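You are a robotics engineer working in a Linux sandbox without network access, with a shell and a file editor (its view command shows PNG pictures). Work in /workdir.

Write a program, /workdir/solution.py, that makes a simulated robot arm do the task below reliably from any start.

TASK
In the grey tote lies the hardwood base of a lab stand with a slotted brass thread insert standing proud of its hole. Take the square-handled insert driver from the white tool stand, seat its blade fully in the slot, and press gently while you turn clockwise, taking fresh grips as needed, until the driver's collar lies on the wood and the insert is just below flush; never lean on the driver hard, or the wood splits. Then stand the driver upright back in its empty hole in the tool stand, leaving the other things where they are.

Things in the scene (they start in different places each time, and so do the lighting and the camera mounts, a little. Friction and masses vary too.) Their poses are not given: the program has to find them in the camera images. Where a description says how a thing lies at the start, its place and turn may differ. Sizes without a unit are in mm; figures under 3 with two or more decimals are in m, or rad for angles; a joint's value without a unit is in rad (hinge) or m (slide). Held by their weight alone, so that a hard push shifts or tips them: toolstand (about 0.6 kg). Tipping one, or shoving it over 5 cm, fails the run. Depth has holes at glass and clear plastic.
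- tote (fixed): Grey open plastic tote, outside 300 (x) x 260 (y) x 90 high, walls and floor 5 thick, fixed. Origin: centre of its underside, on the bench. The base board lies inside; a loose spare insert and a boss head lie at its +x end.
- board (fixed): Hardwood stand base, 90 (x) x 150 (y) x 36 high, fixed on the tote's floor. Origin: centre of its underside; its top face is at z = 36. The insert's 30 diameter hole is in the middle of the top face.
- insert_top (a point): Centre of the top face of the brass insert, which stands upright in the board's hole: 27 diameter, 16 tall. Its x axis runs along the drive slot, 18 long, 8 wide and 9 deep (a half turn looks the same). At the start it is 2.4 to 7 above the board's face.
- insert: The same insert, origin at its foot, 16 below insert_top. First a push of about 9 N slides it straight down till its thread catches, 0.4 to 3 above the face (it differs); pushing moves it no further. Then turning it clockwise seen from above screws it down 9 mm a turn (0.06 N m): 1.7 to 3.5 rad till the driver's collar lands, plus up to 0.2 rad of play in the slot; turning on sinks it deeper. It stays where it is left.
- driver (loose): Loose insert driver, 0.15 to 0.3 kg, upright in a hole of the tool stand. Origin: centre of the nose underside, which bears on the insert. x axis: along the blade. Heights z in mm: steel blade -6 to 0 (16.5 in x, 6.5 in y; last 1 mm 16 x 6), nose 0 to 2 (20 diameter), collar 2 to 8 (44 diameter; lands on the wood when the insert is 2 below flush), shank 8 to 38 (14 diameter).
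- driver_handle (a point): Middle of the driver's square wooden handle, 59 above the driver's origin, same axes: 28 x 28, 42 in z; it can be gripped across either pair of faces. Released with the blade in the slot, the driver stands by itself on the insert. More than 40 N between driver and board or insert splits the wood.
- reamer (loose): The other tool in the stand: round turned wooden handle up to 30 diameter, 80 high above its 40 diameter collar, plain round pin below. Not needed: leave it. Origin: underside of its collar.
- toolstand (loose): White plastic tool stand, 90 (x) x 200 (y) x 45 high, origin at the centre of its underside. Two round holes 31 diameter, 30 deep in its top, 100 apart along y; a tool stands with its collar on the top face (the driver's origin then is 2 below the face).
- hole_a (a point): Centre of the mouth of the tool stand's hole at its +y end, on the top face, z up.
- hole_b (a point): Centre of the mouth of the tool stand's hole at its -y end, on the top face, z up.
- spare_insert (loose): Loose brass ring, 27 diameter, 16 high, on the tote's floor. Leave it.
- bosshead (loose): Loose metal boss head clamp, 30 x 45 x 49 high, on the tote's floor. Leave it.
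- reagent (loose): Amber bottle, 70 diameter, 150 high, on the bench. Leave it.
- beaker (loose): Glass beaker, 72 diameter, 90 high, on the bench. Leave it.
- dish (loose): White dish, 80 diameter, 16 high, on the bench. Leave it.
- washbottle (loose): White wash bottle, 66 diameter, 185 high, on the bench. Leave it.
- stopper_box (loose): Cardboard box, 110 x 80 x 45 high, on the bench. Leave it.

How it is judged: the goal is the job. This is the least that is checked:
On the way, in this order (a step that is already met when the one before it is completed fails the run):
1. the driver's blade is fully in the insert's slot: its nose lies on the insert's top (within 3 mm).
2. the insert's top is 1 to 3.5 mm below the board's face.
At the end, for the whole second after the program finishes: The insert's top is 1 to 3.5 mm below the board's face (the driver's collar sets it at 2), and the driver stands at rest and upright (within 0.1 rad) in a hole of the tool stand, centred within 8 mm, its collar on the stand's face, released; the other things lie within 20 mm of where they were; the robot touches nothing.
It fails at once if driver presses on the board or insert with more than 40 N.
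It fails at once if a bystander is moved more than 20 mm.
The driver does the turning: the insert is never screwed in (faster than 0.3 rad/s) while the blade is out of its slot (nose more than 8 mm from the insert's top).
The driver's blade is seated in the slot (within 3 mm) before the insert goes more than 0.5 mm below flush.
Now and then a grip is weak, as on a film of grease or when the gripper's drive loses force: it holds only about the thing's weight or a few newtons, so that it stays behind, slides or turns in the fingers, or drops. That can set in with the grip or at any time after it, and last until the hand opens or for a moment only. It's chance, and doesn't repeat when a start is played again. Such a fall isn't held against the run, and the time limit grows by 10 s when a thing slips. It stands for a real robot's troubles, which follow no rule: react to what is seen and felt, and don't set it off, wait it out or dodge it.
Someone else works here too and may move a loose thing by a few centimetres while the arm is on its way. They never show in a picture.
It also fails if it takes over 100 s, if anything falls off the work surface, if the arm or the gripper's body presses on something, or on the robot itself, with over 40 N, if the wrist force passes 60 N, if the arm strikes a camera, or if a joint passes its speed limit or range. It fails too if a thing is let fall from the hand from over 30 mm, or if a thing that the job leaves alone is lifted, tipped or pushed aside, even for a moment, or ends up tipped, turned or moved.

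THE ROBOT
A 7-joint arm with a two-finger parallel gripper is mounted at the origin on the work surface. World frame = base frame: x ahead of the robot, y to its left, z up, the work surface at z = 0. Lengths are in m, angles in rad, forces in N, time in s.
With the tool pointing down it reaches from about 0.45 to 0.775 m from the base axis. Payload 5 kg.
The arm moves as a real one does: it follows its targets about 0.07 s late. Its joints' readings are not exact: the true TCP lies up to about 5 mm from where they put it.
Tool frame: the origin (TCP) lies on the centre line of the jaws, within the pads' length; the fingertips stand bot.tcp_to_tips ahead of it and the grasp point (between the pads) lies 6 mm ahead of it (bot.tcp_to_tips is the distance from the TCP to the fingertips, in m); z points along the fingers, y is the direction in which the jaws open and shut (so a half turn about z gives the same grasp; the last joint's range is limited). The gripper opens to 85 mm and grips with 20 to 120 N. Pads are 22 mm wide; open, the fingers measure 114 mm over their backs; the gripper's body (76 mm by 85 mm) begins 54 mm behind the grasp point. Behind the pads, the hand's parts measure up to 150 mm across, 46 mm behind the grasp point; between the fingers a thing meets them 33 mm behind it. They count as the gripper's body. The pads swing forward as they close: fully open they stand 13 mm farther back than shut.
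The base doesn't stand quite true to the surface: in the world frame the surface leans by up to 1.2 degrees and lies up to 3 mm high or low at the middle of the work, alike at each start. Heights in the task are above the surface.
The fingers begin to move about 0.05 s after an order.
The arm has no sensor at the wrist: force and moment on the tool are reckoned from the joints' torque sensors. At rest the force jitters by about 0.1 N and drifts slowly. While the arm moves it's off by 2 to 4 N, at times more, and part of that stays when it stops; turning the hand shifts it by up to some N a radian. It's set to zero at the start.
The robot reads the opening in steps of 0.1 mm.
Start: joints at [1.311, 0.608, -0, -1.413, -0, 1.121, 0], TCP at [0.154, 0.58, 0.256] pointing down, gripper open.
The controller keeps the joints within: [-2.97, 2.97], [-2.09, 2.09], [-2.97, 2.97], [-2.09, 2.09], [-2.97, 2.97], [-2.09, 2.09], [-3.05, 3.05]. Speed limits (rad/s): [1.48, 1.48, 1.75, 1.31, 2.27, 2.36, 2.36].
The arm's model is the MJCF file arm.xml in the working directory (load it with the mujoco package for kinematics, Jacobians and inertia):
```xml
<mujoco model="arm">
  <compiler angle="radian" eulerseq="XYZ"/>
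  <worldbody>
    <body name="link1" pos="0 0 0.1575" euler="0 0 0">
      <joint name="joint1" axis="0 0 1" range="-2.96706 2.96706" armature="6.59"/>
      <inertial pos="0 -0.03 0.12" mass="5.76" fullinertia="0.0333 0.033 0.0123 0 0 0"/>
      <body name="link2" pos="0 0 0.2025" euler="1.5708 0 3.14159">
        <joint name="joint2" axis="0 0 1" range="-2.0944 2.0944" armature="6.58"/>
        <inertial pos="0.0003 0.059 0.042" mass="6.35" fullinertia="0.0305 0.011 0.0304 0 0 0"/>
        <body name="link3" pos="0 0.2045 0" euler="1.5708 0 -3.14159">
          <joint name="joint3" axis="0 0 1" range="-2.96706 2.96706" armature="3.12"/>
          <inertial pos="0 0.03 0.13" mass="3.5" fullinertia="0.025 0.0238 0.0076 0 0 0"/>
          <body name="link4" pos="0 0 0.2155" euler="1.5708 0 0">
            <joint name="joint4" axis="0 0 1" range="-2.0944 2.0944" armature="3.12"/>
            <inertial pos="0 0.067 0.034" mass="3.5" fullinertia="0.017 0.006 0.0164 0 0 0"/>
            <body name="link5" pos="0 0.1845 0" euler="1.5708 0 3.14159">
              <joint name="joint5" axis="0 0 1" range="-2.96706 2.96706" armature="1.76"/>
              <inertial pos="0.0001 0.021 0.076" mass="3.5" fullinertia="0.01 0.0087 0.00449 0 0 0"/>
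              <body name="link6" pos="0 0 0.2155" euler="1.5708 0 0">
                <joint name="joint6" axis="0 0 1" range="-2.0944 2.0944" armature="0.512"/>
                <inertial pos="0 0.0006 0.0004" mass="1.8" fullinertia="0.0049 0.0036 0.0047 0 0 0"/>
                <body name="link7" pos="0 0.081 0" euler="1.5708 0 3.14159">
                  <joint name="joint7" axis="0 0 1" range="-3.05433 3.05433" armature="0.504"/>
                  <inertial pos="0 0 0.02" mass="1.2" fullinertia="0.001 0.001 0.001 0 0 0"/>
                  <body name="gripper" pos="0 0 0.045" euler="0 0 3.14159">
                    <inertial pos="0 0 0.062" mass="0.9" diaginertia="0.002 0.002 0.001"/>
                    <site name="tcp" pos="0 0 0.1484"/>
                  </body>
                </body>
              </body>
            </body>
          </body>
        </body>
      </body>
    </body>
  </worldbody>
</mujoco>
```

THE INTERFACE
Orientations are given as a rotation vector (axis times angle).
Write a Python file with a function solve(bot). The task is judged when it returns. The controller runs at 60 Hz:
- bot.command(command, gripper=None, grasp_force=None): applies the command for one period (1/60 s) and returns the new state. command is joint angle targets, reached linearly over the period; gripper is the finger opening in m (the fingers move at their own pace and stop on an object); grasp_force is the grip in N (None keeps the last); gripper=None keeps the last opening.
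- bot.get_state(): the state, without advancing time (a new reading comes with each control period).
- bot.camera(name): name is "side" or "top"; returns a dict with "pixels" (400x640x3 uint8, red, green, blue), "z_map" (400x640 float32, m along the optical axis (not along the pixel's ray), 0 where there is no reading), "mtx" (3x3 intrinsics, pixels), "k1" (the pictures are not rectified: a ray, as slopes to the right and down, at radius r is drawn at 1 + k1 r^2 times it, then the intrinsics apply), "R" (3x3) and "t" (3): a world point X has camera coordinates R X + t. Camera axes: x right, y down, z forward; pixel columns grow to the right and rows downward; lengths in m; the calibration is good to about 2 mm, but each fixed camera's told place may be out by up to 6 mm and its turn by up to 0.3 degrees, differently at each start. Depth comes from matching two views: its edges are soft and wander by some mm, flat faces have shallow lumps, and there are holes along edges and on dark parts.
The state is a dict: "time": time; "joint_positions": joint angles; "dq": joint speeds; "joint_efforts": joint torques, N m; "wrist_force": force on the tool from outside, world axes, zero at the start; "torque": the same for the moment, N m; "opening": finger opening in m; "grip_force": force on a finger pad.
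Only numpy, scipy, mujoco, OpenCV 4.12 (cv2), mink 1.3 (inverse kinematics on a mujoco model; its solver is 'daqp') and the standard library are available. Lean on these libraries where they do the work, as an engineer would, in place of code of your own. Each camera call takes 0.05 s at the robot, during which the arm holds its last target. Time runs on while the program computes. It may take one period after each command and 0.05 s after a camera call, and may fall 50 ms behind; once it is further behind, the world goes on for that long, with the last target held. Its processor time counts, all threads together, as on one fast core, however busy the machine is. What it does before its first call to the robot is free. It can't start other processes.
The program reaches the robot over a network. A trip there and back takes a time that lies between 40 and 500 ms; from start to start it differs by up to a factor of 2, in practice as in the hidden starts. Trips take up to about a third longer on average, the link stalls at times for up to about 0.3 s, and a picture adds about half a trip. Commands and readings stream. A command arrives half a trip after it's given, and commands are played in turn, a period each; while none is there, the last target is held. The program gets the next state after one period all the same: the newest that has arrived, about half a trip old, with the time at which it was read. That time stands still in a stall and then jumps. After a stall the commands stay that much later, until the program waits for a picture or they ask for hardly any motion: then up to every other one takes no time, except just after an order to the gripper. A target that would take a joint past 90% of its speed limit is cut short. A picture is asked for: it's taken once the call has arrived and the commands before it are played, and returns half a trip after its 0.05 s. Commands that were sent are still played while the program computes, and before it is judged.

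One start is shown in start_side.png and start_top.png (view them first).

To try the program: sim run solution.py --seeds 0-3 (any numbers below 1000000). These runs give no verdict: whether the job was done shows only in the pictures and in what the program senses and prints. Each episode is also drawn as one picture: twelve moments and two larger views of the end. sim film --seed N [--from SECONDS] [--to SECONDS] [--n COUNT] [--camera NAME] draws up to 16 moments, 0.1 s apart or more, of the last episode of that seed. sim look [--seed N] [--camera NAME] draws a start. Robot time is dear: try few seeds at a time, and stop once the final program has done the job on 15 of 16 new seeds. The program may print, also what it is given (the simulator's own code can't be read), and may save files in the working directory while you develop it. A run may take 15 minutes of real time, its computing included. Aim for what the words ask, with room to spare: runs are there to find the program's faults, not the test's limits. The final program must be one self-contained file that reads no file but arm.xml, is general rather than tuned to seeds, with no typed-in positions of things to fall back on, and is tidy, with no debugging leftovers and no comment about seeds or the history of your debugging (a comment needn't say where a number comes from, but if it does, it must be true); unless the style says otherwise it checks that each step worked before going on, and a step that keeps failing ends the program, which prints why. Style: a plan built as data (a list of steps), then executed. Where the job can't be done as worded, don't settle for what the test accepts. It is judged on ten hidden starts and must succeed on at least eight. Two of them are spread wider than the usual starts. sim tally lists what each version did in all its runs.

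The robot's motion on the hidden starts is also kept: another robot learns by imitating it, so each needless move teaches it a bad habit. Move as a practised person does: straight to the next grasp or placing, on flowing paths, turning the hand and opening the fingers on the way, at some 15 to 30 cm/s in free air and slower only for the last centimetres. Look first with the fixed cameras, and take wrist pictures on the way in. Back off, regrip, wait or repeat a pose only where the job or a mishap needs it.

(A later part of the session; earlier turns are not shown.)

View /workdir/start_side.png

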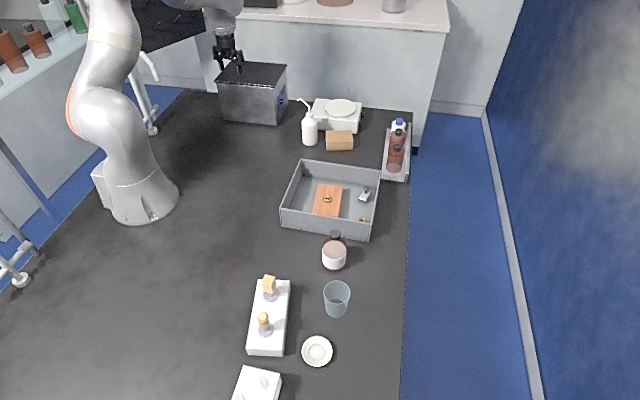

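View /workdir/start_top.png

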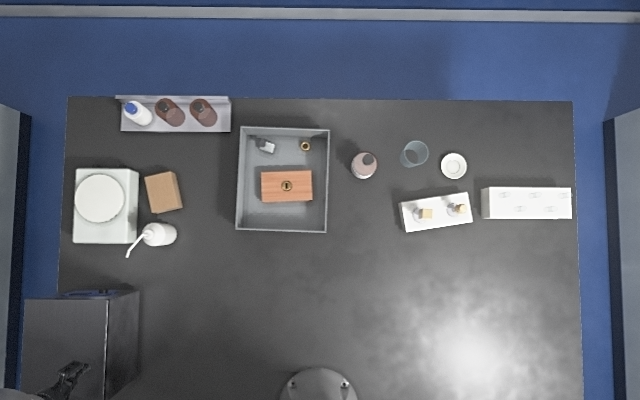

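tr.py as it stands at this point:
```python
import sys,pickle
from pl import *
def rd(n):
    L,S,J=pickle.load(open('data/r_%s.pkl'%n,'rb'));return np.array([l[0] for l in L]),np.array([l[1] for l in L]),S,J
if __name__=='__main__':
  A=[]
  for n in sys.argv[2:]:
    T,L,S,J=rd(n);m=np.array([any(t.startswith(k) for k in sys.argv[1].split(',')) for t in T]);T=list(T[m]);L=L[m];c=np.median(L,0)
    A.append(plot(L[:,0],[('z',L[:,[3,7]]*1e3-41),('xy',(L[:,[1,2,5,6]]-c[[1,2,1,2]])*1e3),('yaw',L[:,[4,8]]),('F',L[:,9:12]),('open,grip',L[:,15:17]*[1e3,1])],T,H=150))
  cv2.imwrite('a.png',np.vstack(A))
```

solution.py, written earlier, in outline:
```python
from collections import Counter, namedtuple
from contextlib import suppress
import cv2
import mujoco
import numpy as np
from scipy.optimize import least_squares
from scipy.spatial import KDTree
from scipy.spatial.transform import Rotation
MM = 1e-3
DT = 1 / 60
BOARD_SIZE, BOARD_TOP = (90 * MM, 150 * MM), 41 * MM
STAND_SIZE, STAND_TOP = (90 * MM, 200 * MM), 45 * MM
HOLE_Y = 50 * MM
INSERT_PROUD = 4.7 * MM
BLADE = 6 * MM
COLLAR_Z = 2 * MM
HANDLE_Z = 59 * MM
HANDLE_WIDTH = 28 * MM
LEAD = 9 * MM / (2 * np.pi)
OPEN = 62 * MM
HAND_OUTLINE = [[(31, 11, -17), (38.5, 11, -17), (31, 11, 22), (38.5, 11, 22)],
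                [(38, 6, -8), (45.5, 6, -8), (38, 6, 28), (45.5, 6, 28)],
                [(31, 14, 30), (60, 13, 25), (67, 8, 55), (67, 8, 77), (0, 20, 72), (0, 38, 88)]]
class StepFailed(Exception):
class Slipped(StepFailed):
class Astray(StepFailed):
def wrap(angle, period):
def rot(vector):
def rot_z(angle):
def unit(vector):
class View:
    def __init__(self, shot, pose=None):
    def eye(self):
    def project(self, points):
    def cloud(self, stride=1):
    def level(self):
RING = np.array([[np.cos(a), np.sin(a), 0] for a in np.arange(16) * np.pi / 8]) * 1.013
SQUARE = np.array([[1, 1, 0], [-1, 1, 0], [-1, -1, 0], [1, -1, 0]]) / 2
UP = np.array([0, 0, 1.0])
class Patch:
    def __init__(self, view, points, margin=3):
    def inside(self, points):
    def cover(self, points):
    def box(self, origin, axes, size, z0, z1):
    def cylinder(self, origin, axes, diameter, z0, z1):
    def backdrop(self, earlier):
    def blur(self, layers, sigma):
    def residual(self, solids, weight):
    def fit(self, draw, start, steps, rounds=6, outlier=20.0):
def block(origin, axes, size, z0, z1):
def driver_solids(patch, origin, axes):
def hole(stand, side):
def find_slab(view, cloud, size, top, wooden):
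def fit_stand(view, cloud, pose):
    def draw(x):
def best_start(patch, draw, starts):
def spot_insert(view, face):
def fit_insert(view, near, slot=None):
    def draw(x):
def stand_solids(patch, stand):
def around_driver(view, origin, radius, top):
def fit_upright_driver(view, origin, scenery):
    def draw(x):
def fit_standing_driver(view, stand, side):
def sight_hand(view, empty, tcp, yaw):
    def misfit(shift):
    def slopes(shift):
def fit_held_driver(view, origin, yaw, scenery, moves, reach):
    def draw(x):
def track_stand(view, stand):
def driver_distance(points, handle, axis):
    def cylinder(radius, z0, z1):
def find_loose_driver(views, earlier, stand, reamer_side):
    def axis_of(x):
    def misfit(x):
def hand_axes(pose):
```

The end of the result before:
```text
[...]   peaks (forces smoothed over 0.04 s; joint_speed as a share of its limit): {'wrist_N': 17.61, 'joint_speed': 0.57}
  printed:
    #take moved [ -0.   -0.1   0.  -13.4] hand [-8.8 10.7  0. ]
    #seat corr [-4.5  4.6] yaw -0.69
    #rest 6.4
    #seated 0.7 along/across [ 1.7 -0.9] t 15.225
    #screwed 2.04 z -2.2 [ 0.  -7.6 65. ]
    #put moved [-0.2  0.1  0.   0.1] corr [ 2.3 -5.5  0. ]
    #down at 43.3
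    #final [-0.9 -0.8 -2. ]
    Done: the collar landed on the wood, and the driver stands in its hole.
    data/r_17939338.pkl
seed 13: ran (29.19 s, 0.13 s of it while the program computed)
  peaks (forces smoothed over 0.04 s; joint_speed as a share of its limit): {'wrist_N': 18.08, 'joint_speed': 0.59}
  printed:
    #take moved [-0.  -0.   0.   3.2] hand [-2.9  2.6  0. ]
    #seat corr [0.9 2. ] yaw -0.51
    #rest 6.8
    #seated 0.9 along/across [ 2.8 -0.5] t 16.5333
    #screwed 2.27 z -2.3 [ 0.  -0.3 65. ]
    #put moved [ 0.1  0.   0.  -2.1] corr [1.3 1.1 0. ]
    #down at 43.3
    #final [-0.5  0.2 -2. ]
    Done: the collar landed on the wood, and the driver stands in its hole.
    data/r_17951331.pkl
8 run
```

```bash
cd /workdir; export OMP_NUM_THREADS=1 OPENBLAS_NUM_THREADS=1; cp out.txt out6.txt; cat > ov.py <<'E'
from tr import *
from solution import *
import solution as so
np.set_printoptions(precision=1,suppress=True,linewidth=200)
class B:
    def __init__(s,S): s.S=S
    def get_state(s): return {'joint_positions':[1.311,.608,0,-1.413,0,1.121,0]}
    def camera(s,n): return s.S[n=='side'][3]
def tile(v,c,polys,w,h,H=210):
    f=H//h;c=v.project(c).round();im=cv2.resize(cv2.getRectSubPix(v.rgb,(w,h),tuple(c)),None,fx=f,fy=f,interpolation=0)[...,::-1].copy()
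    for p in polys: cv2.polylines(im,[cv2.convexHull(np.int32((v.project(p)-c+[w/2,h/2])*f))],True,(0,255,0))
    return cv2.copyMakeBorder(im,0,H-im.shape[0],0,2,0)
def drv(o,y): return [o+RING*.022+UP*.008,block(o,rot_z(y),(.028,.028),.038,.08)]
if __name__=='__main__':
  A=[]
  for n in sys.argv[1:]:
    T,L,S,J=rd(n);j=Job(B(S));j.survey();top,side=j.first.values();V=lambda s:View(s[3],(side.R,side.t))
    it,_=fit_insert(top,j.insert);ins=lambda p:[p+RING*.0135,block(p,rot_z(j.slot),(.018,.008),0,0)]
    v=V(S[2]);d0=j.driver;j.driver_in_hole(v);p=S[2][2];h=sight_hand(v,side,p[:3]+UP*.065,p[3])
    parts=[p[:3]+UP*.065+h+np.array([[s*x,e*y,z] for x,y,z in HAND_OUTLINE[0] for e in(1,-1)])*MM@rot_z(p[3]).T for s in(1,-1)]
    s=[s for s in S if s[0].startswith('seat')][0];v2=V(s);o=fit_held_driver(v2,s[2][:3]+h,s[2][3],lambda pa:[pa.backdrop(side)],np.eye(3)[:2],.015)
    dt=fit_standing_driver(top,j.stand,j.side)[0]
    A.append(np.hstack([tile(top,it,ins(it),15,15),tile(side,j.insert,ins(j.insert),15,15),tile(side,j.insert,[],15,15),tile(v2,o+UP*.005,drv(o,s[2][3]),29,29),tile(v2,o+UP*.005,[],29,29),tile(top,dt[:3]+UP*.05,drv(dt[:3],dt[3]),25,35),tile(side,d0[:3]+UP*.04,drv(d0[:3],d0[3]),35,51),tile(v,d0[:3]+UP*.07,parts+drv(j.driver[:3],j.driver[3]),61,69)]))
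  cv2.imwrite('b.png',np.vstack(A))
E
python ov.py $(grep -oP 'r_\K\d+' out.txt); python tr.py seat 17920394 17914398
```

View /workdir/b.png

View /workdir/a.png

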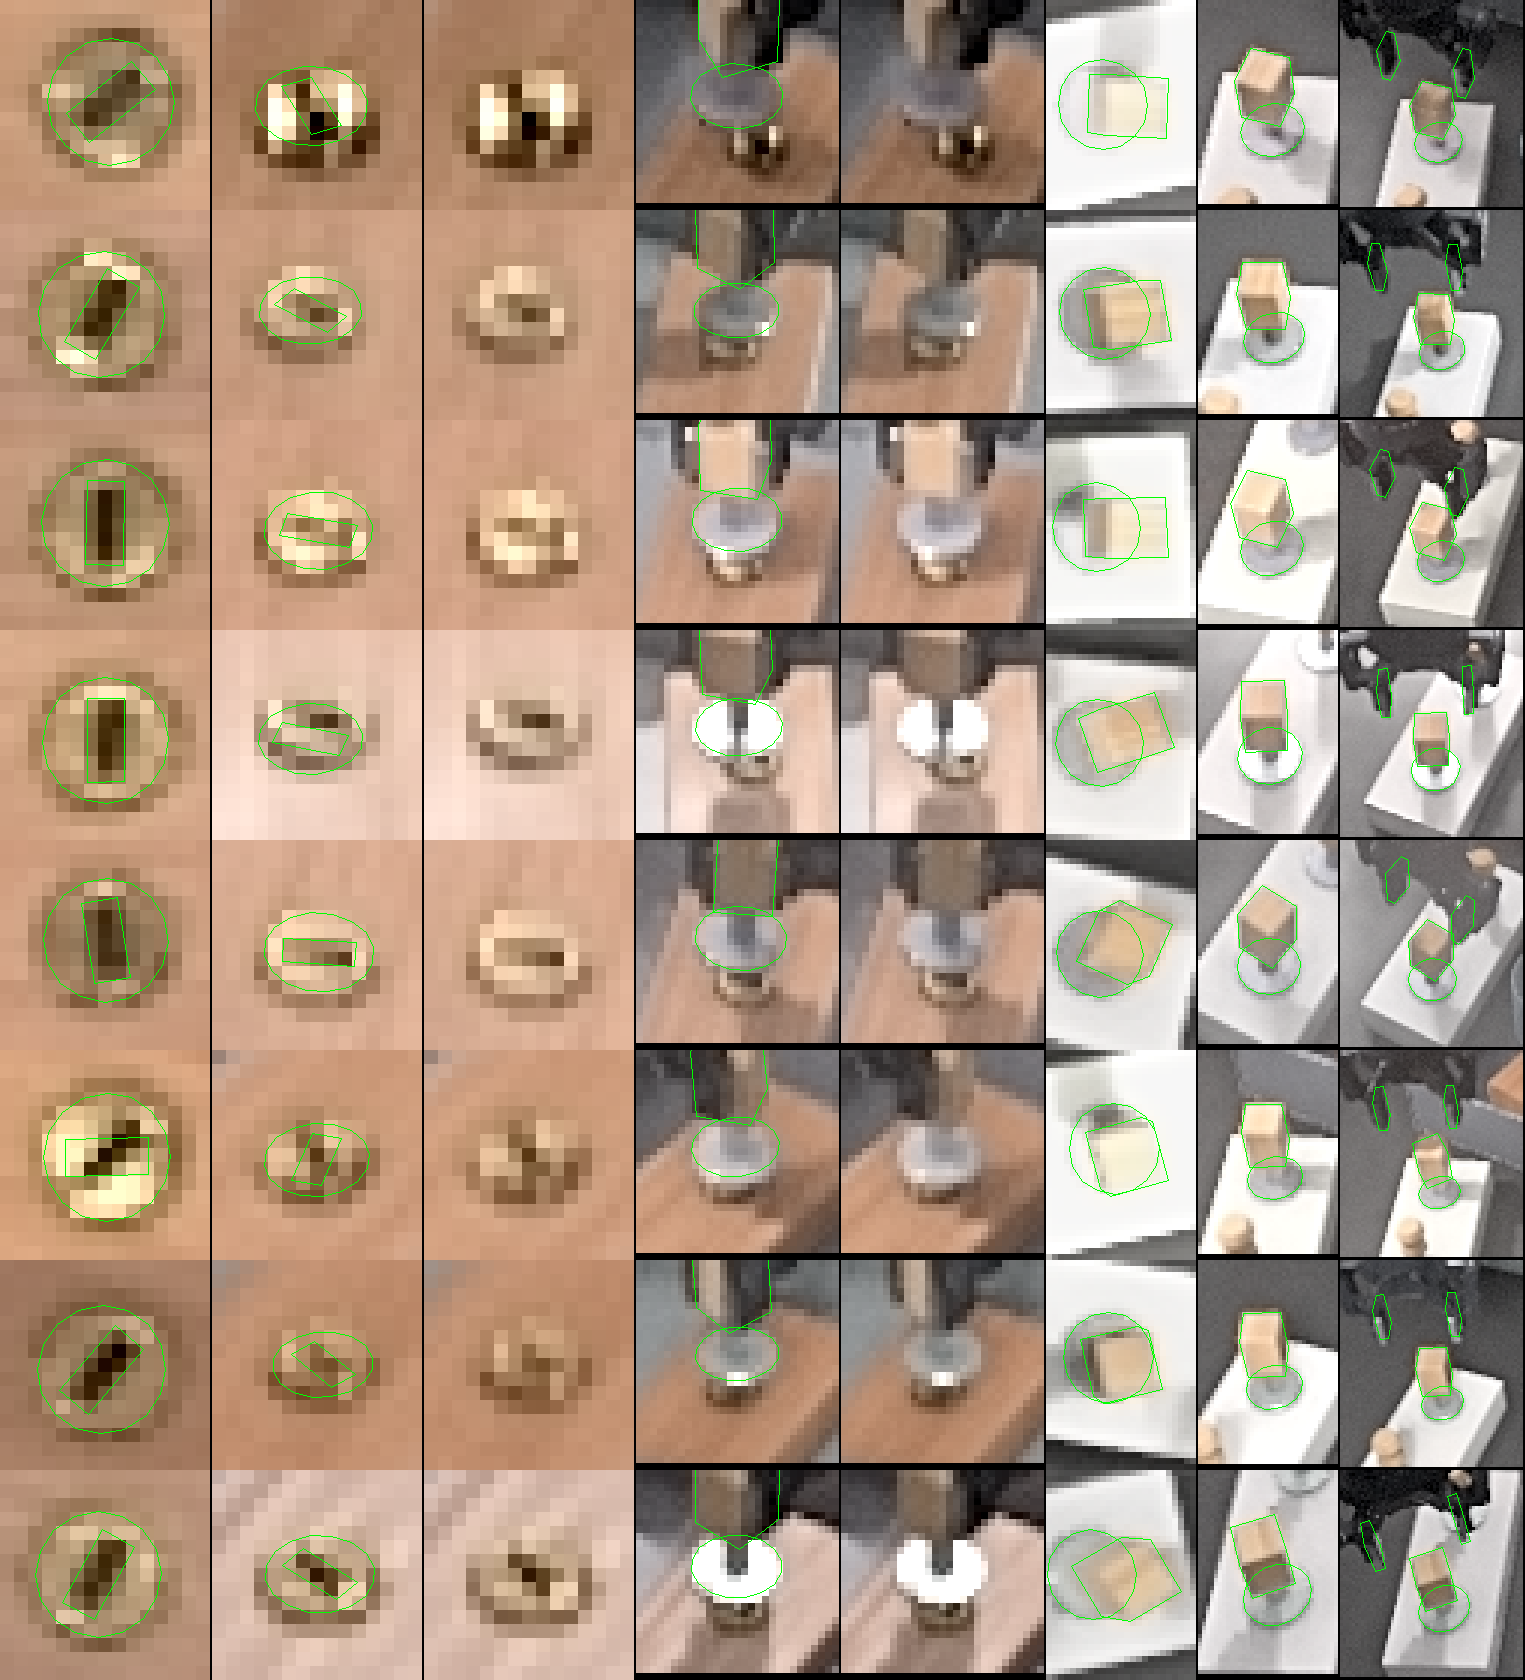

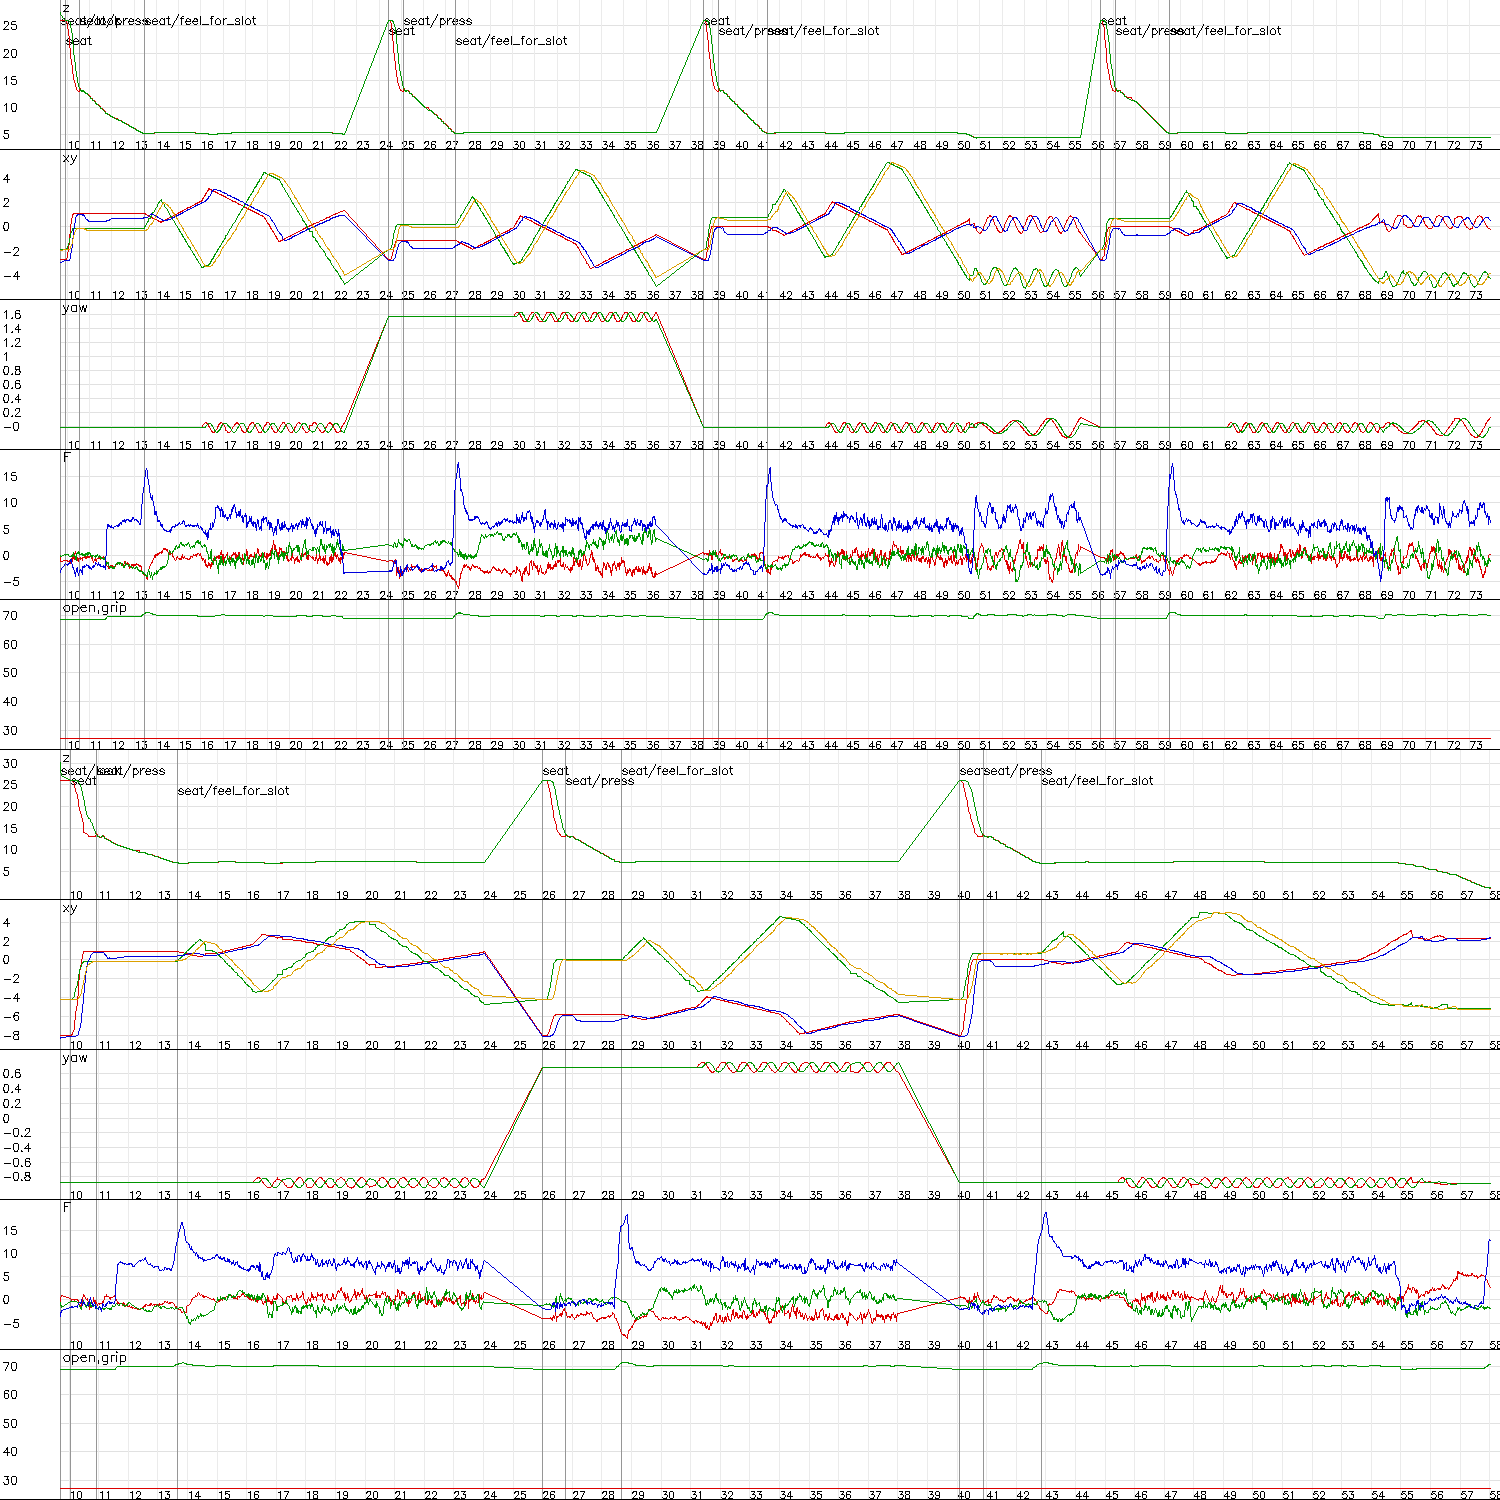

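```bash
cd /workdir; export OMP_NUM_THREADS=1 OPENBLAS_NUM_THREADS=1; cat > v9.py <<'E'
from ov import *
import glob
def fit_board(view,pose,mode):
    cloud=view.cloud()
    hidden=cv2.dilate(np.float32(cloud[...,2]>BOARD_TOP+17*MM),np.ones((5,5)))
    red=view.ycc[...,1]-view.ycc[...,2]
    pose=pose.copy()
    for reach in (5,3,3):
        corners=pose[:3]+SQUARE*[*BOARD_SIZE,0]@rot_z(pose[3]).T
        rows=[]
        for a,b in zip(np.roll(corners,1,0),corners):
            out=unit(np.cross(b-a,UP));pts=a+np.outer(np.linspace(.1,.9,24),b-a)
            px=view.project(pts);e=unit(px[-1]-px[0]);nrm=np.array([e[1],-e[0]])
            sc=(view.project(pts+out*MM)-px)@nrm/MM
            nrm=nrm*np.sign(sc[0]);sc=abs(sc)
            st=np.arange(-reach,reach+.01,.25);g=np.float32(px[:,None]+st[:,None]*nrm)
            pr=cv2.remap(red,g,None,cv2.INTER_LINEAR);ok=cv2.remap(hidden,g,None,cv2.INTER_LINEAR).max(1)==0
            hi,lo=pr[:,:3].mean(1),pr[:,-3:].mean(1);ok&=hi-lo>10
            off=(np.clip((pr-lo[:,None])/(hi-lo+1e-6)[:,None],0,1).sum(1)*.25-reach-.125)/sc
            wall=out@(view.eye-a)/ (view.eye[2]-BOARD_TOP)*36
            rows.append((out,pts[ok],off[ok],wall))
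        A=np.vstack([np.c_[np.tile(o[:2],(len(p),1)),np.cross(p-pose[:3],o)[:,2]] for o,p,_,_ in rows]);y=np.concatenate([r[2] for r in rows])
        w=np.concatenate([np.full(len(r[2]),1. if r[3]<1 or mode=='all' else .02) for r in rows])
        if mode!='all': A=A[:,:2]
        x=np.linalg.lstsq(A*w[:,None],y*w,rcond=None)[0];pose[[0,1,3][:len(x)]]+=x
    return pose,[(round(np.median(r[2])*1e3,1) if len(r[2]) else None,round(r[3])) for r in rows]
def fit_box(view,pose):
    corners=block(pose[:3],rot_z(pose[3]),BOARD_SIZE,-.036,0);patch=Patch(view,corners,5)
    hidden=cv2.dilate(np.uint8(view.cloud()[patch.window][...,2]>pose[2]+17*MM),np.ones((5,5)))
    patch.use=(abs(patch.inside(corners[4:]))<2.8)&(hidden.ravel()==0)
    x,_=patch.fit(lambda x:[patch.box(np.r_[x,pose[2]],rot_z(pose[3]),BOARD_SIZE,-.036,0)],pose[:2],[.3*MM]*2,8)
    return np.r_[x,pose[2:]]
if __name__=='__main__':
  R=[]
  for f in sorted(glob.glob('data/r_*')):
    T,L,S,J=rd(f[7:-4]);j=Job(B(S));j.survey();top,side=j.first.values();V=lambda s:View(s[3],(side.R,side.t))
    b=find_slab(top,top.cloud(),BOARD_SIZE,BOARD_TOP,True);bt=fit_box(top,fit_box(top,b));it,_=fit_insert(top,bt)
    bs,r=fit_board(side,bt,'far');bb=fit_box(side,bs)
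    s=[s for s in S if s[0].startswith('seat')][0];o=fit_held_driver(V(s),s[2][:3]+J.get('hand_seen',0),s[2][3],lambda pa:[pa.backdrop(side)],np.eye(3)[:2],.015)
    i=[k for k,t in enumerate(T) if t.startswith('seat')][-1];sc=[k for k,t in enumerate(T) if t.startswith('screw')]
    if f.endswith('17981699.pkl'): continue
    true=L[i,5:7]+(o-s[2][:3])[:2];al=unit(true-side.eye[:2]);M=np.array([al,[al[1],-al[0]]])*1e3
    dz=L[sc[-1],7]*1e3-39 if sc else -1
    R.append(np.r_[M@(true-j.insert[:2]),M@(true-bs[:2]),M@(true-bb[:2]),dz]);print(f[7:-4],R[-1],(it-bt[:3])[:2]*1e3)
  print(np.mean(R,0),np.std(R,0))
E
python v9.py
```

```text
16635619 [ 0.6  0.2 -1.2 -1.  -1.7 -0.2  0.1] [0.9 0.3]
16635656 [-1.   0.  -1.6 -0.8 -1.3  1.3 -0.8] [ 1.1 -0.2]
17185966 [ 0.1 -0.4 -2.9 -0.1 -1.6 -0.6  1.3] [-0.7  0.2]
17188639 [ 0.2 -0.1 -1.  -1.1  0.1  0.1 -0.8] [ 0.6 -0.2]
17189381 [ 2.5 -1.2  2.2 -1.4  3.1 -1.8  0.1] [-0.  -0.3]
17192424 [ 0.4 -0.3 -1.2 -0.4  0.5 -0.6 -0.8] [1.8 0.2]
17868976 [ 2.3 -0.2  0.9 -0.2  2.1 -0.8  0.5] [1.1 0.1]
17869950 [-1.7 -1.5 -4.8 -0.8 -2.7 -1.1  0.1] [-0.3 -0.8]
17903923 [ 0.1 -0.5 -0.6 -0.6 -0.3 -0.1 -1.3] [-0.2  0.2]
17914398 [-5.2  0.2 -2.5 -0.9 -2.2 -0.8  0.6] [0.6 1. ]
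17920394 [ -3.4  -1.7 -13.7  -4.4 -11.   -3.8  -1. ] [-0.7  1.3]
17939338 [ 1.7 -0.9 -1.7 -1.6  0.3 -1.5 -0.2] [-1.1  0.3]
17951331 [ 2.8 -0.5  1.  -0.4  2.1 -0.3 -0.3] [0.3 0.1]
[-0.  -0.5 -2.1 -1.  -1.  -0.8 -0.2] [2.2 0.6 3.8 1.  3.3 1.1 0.7]
```

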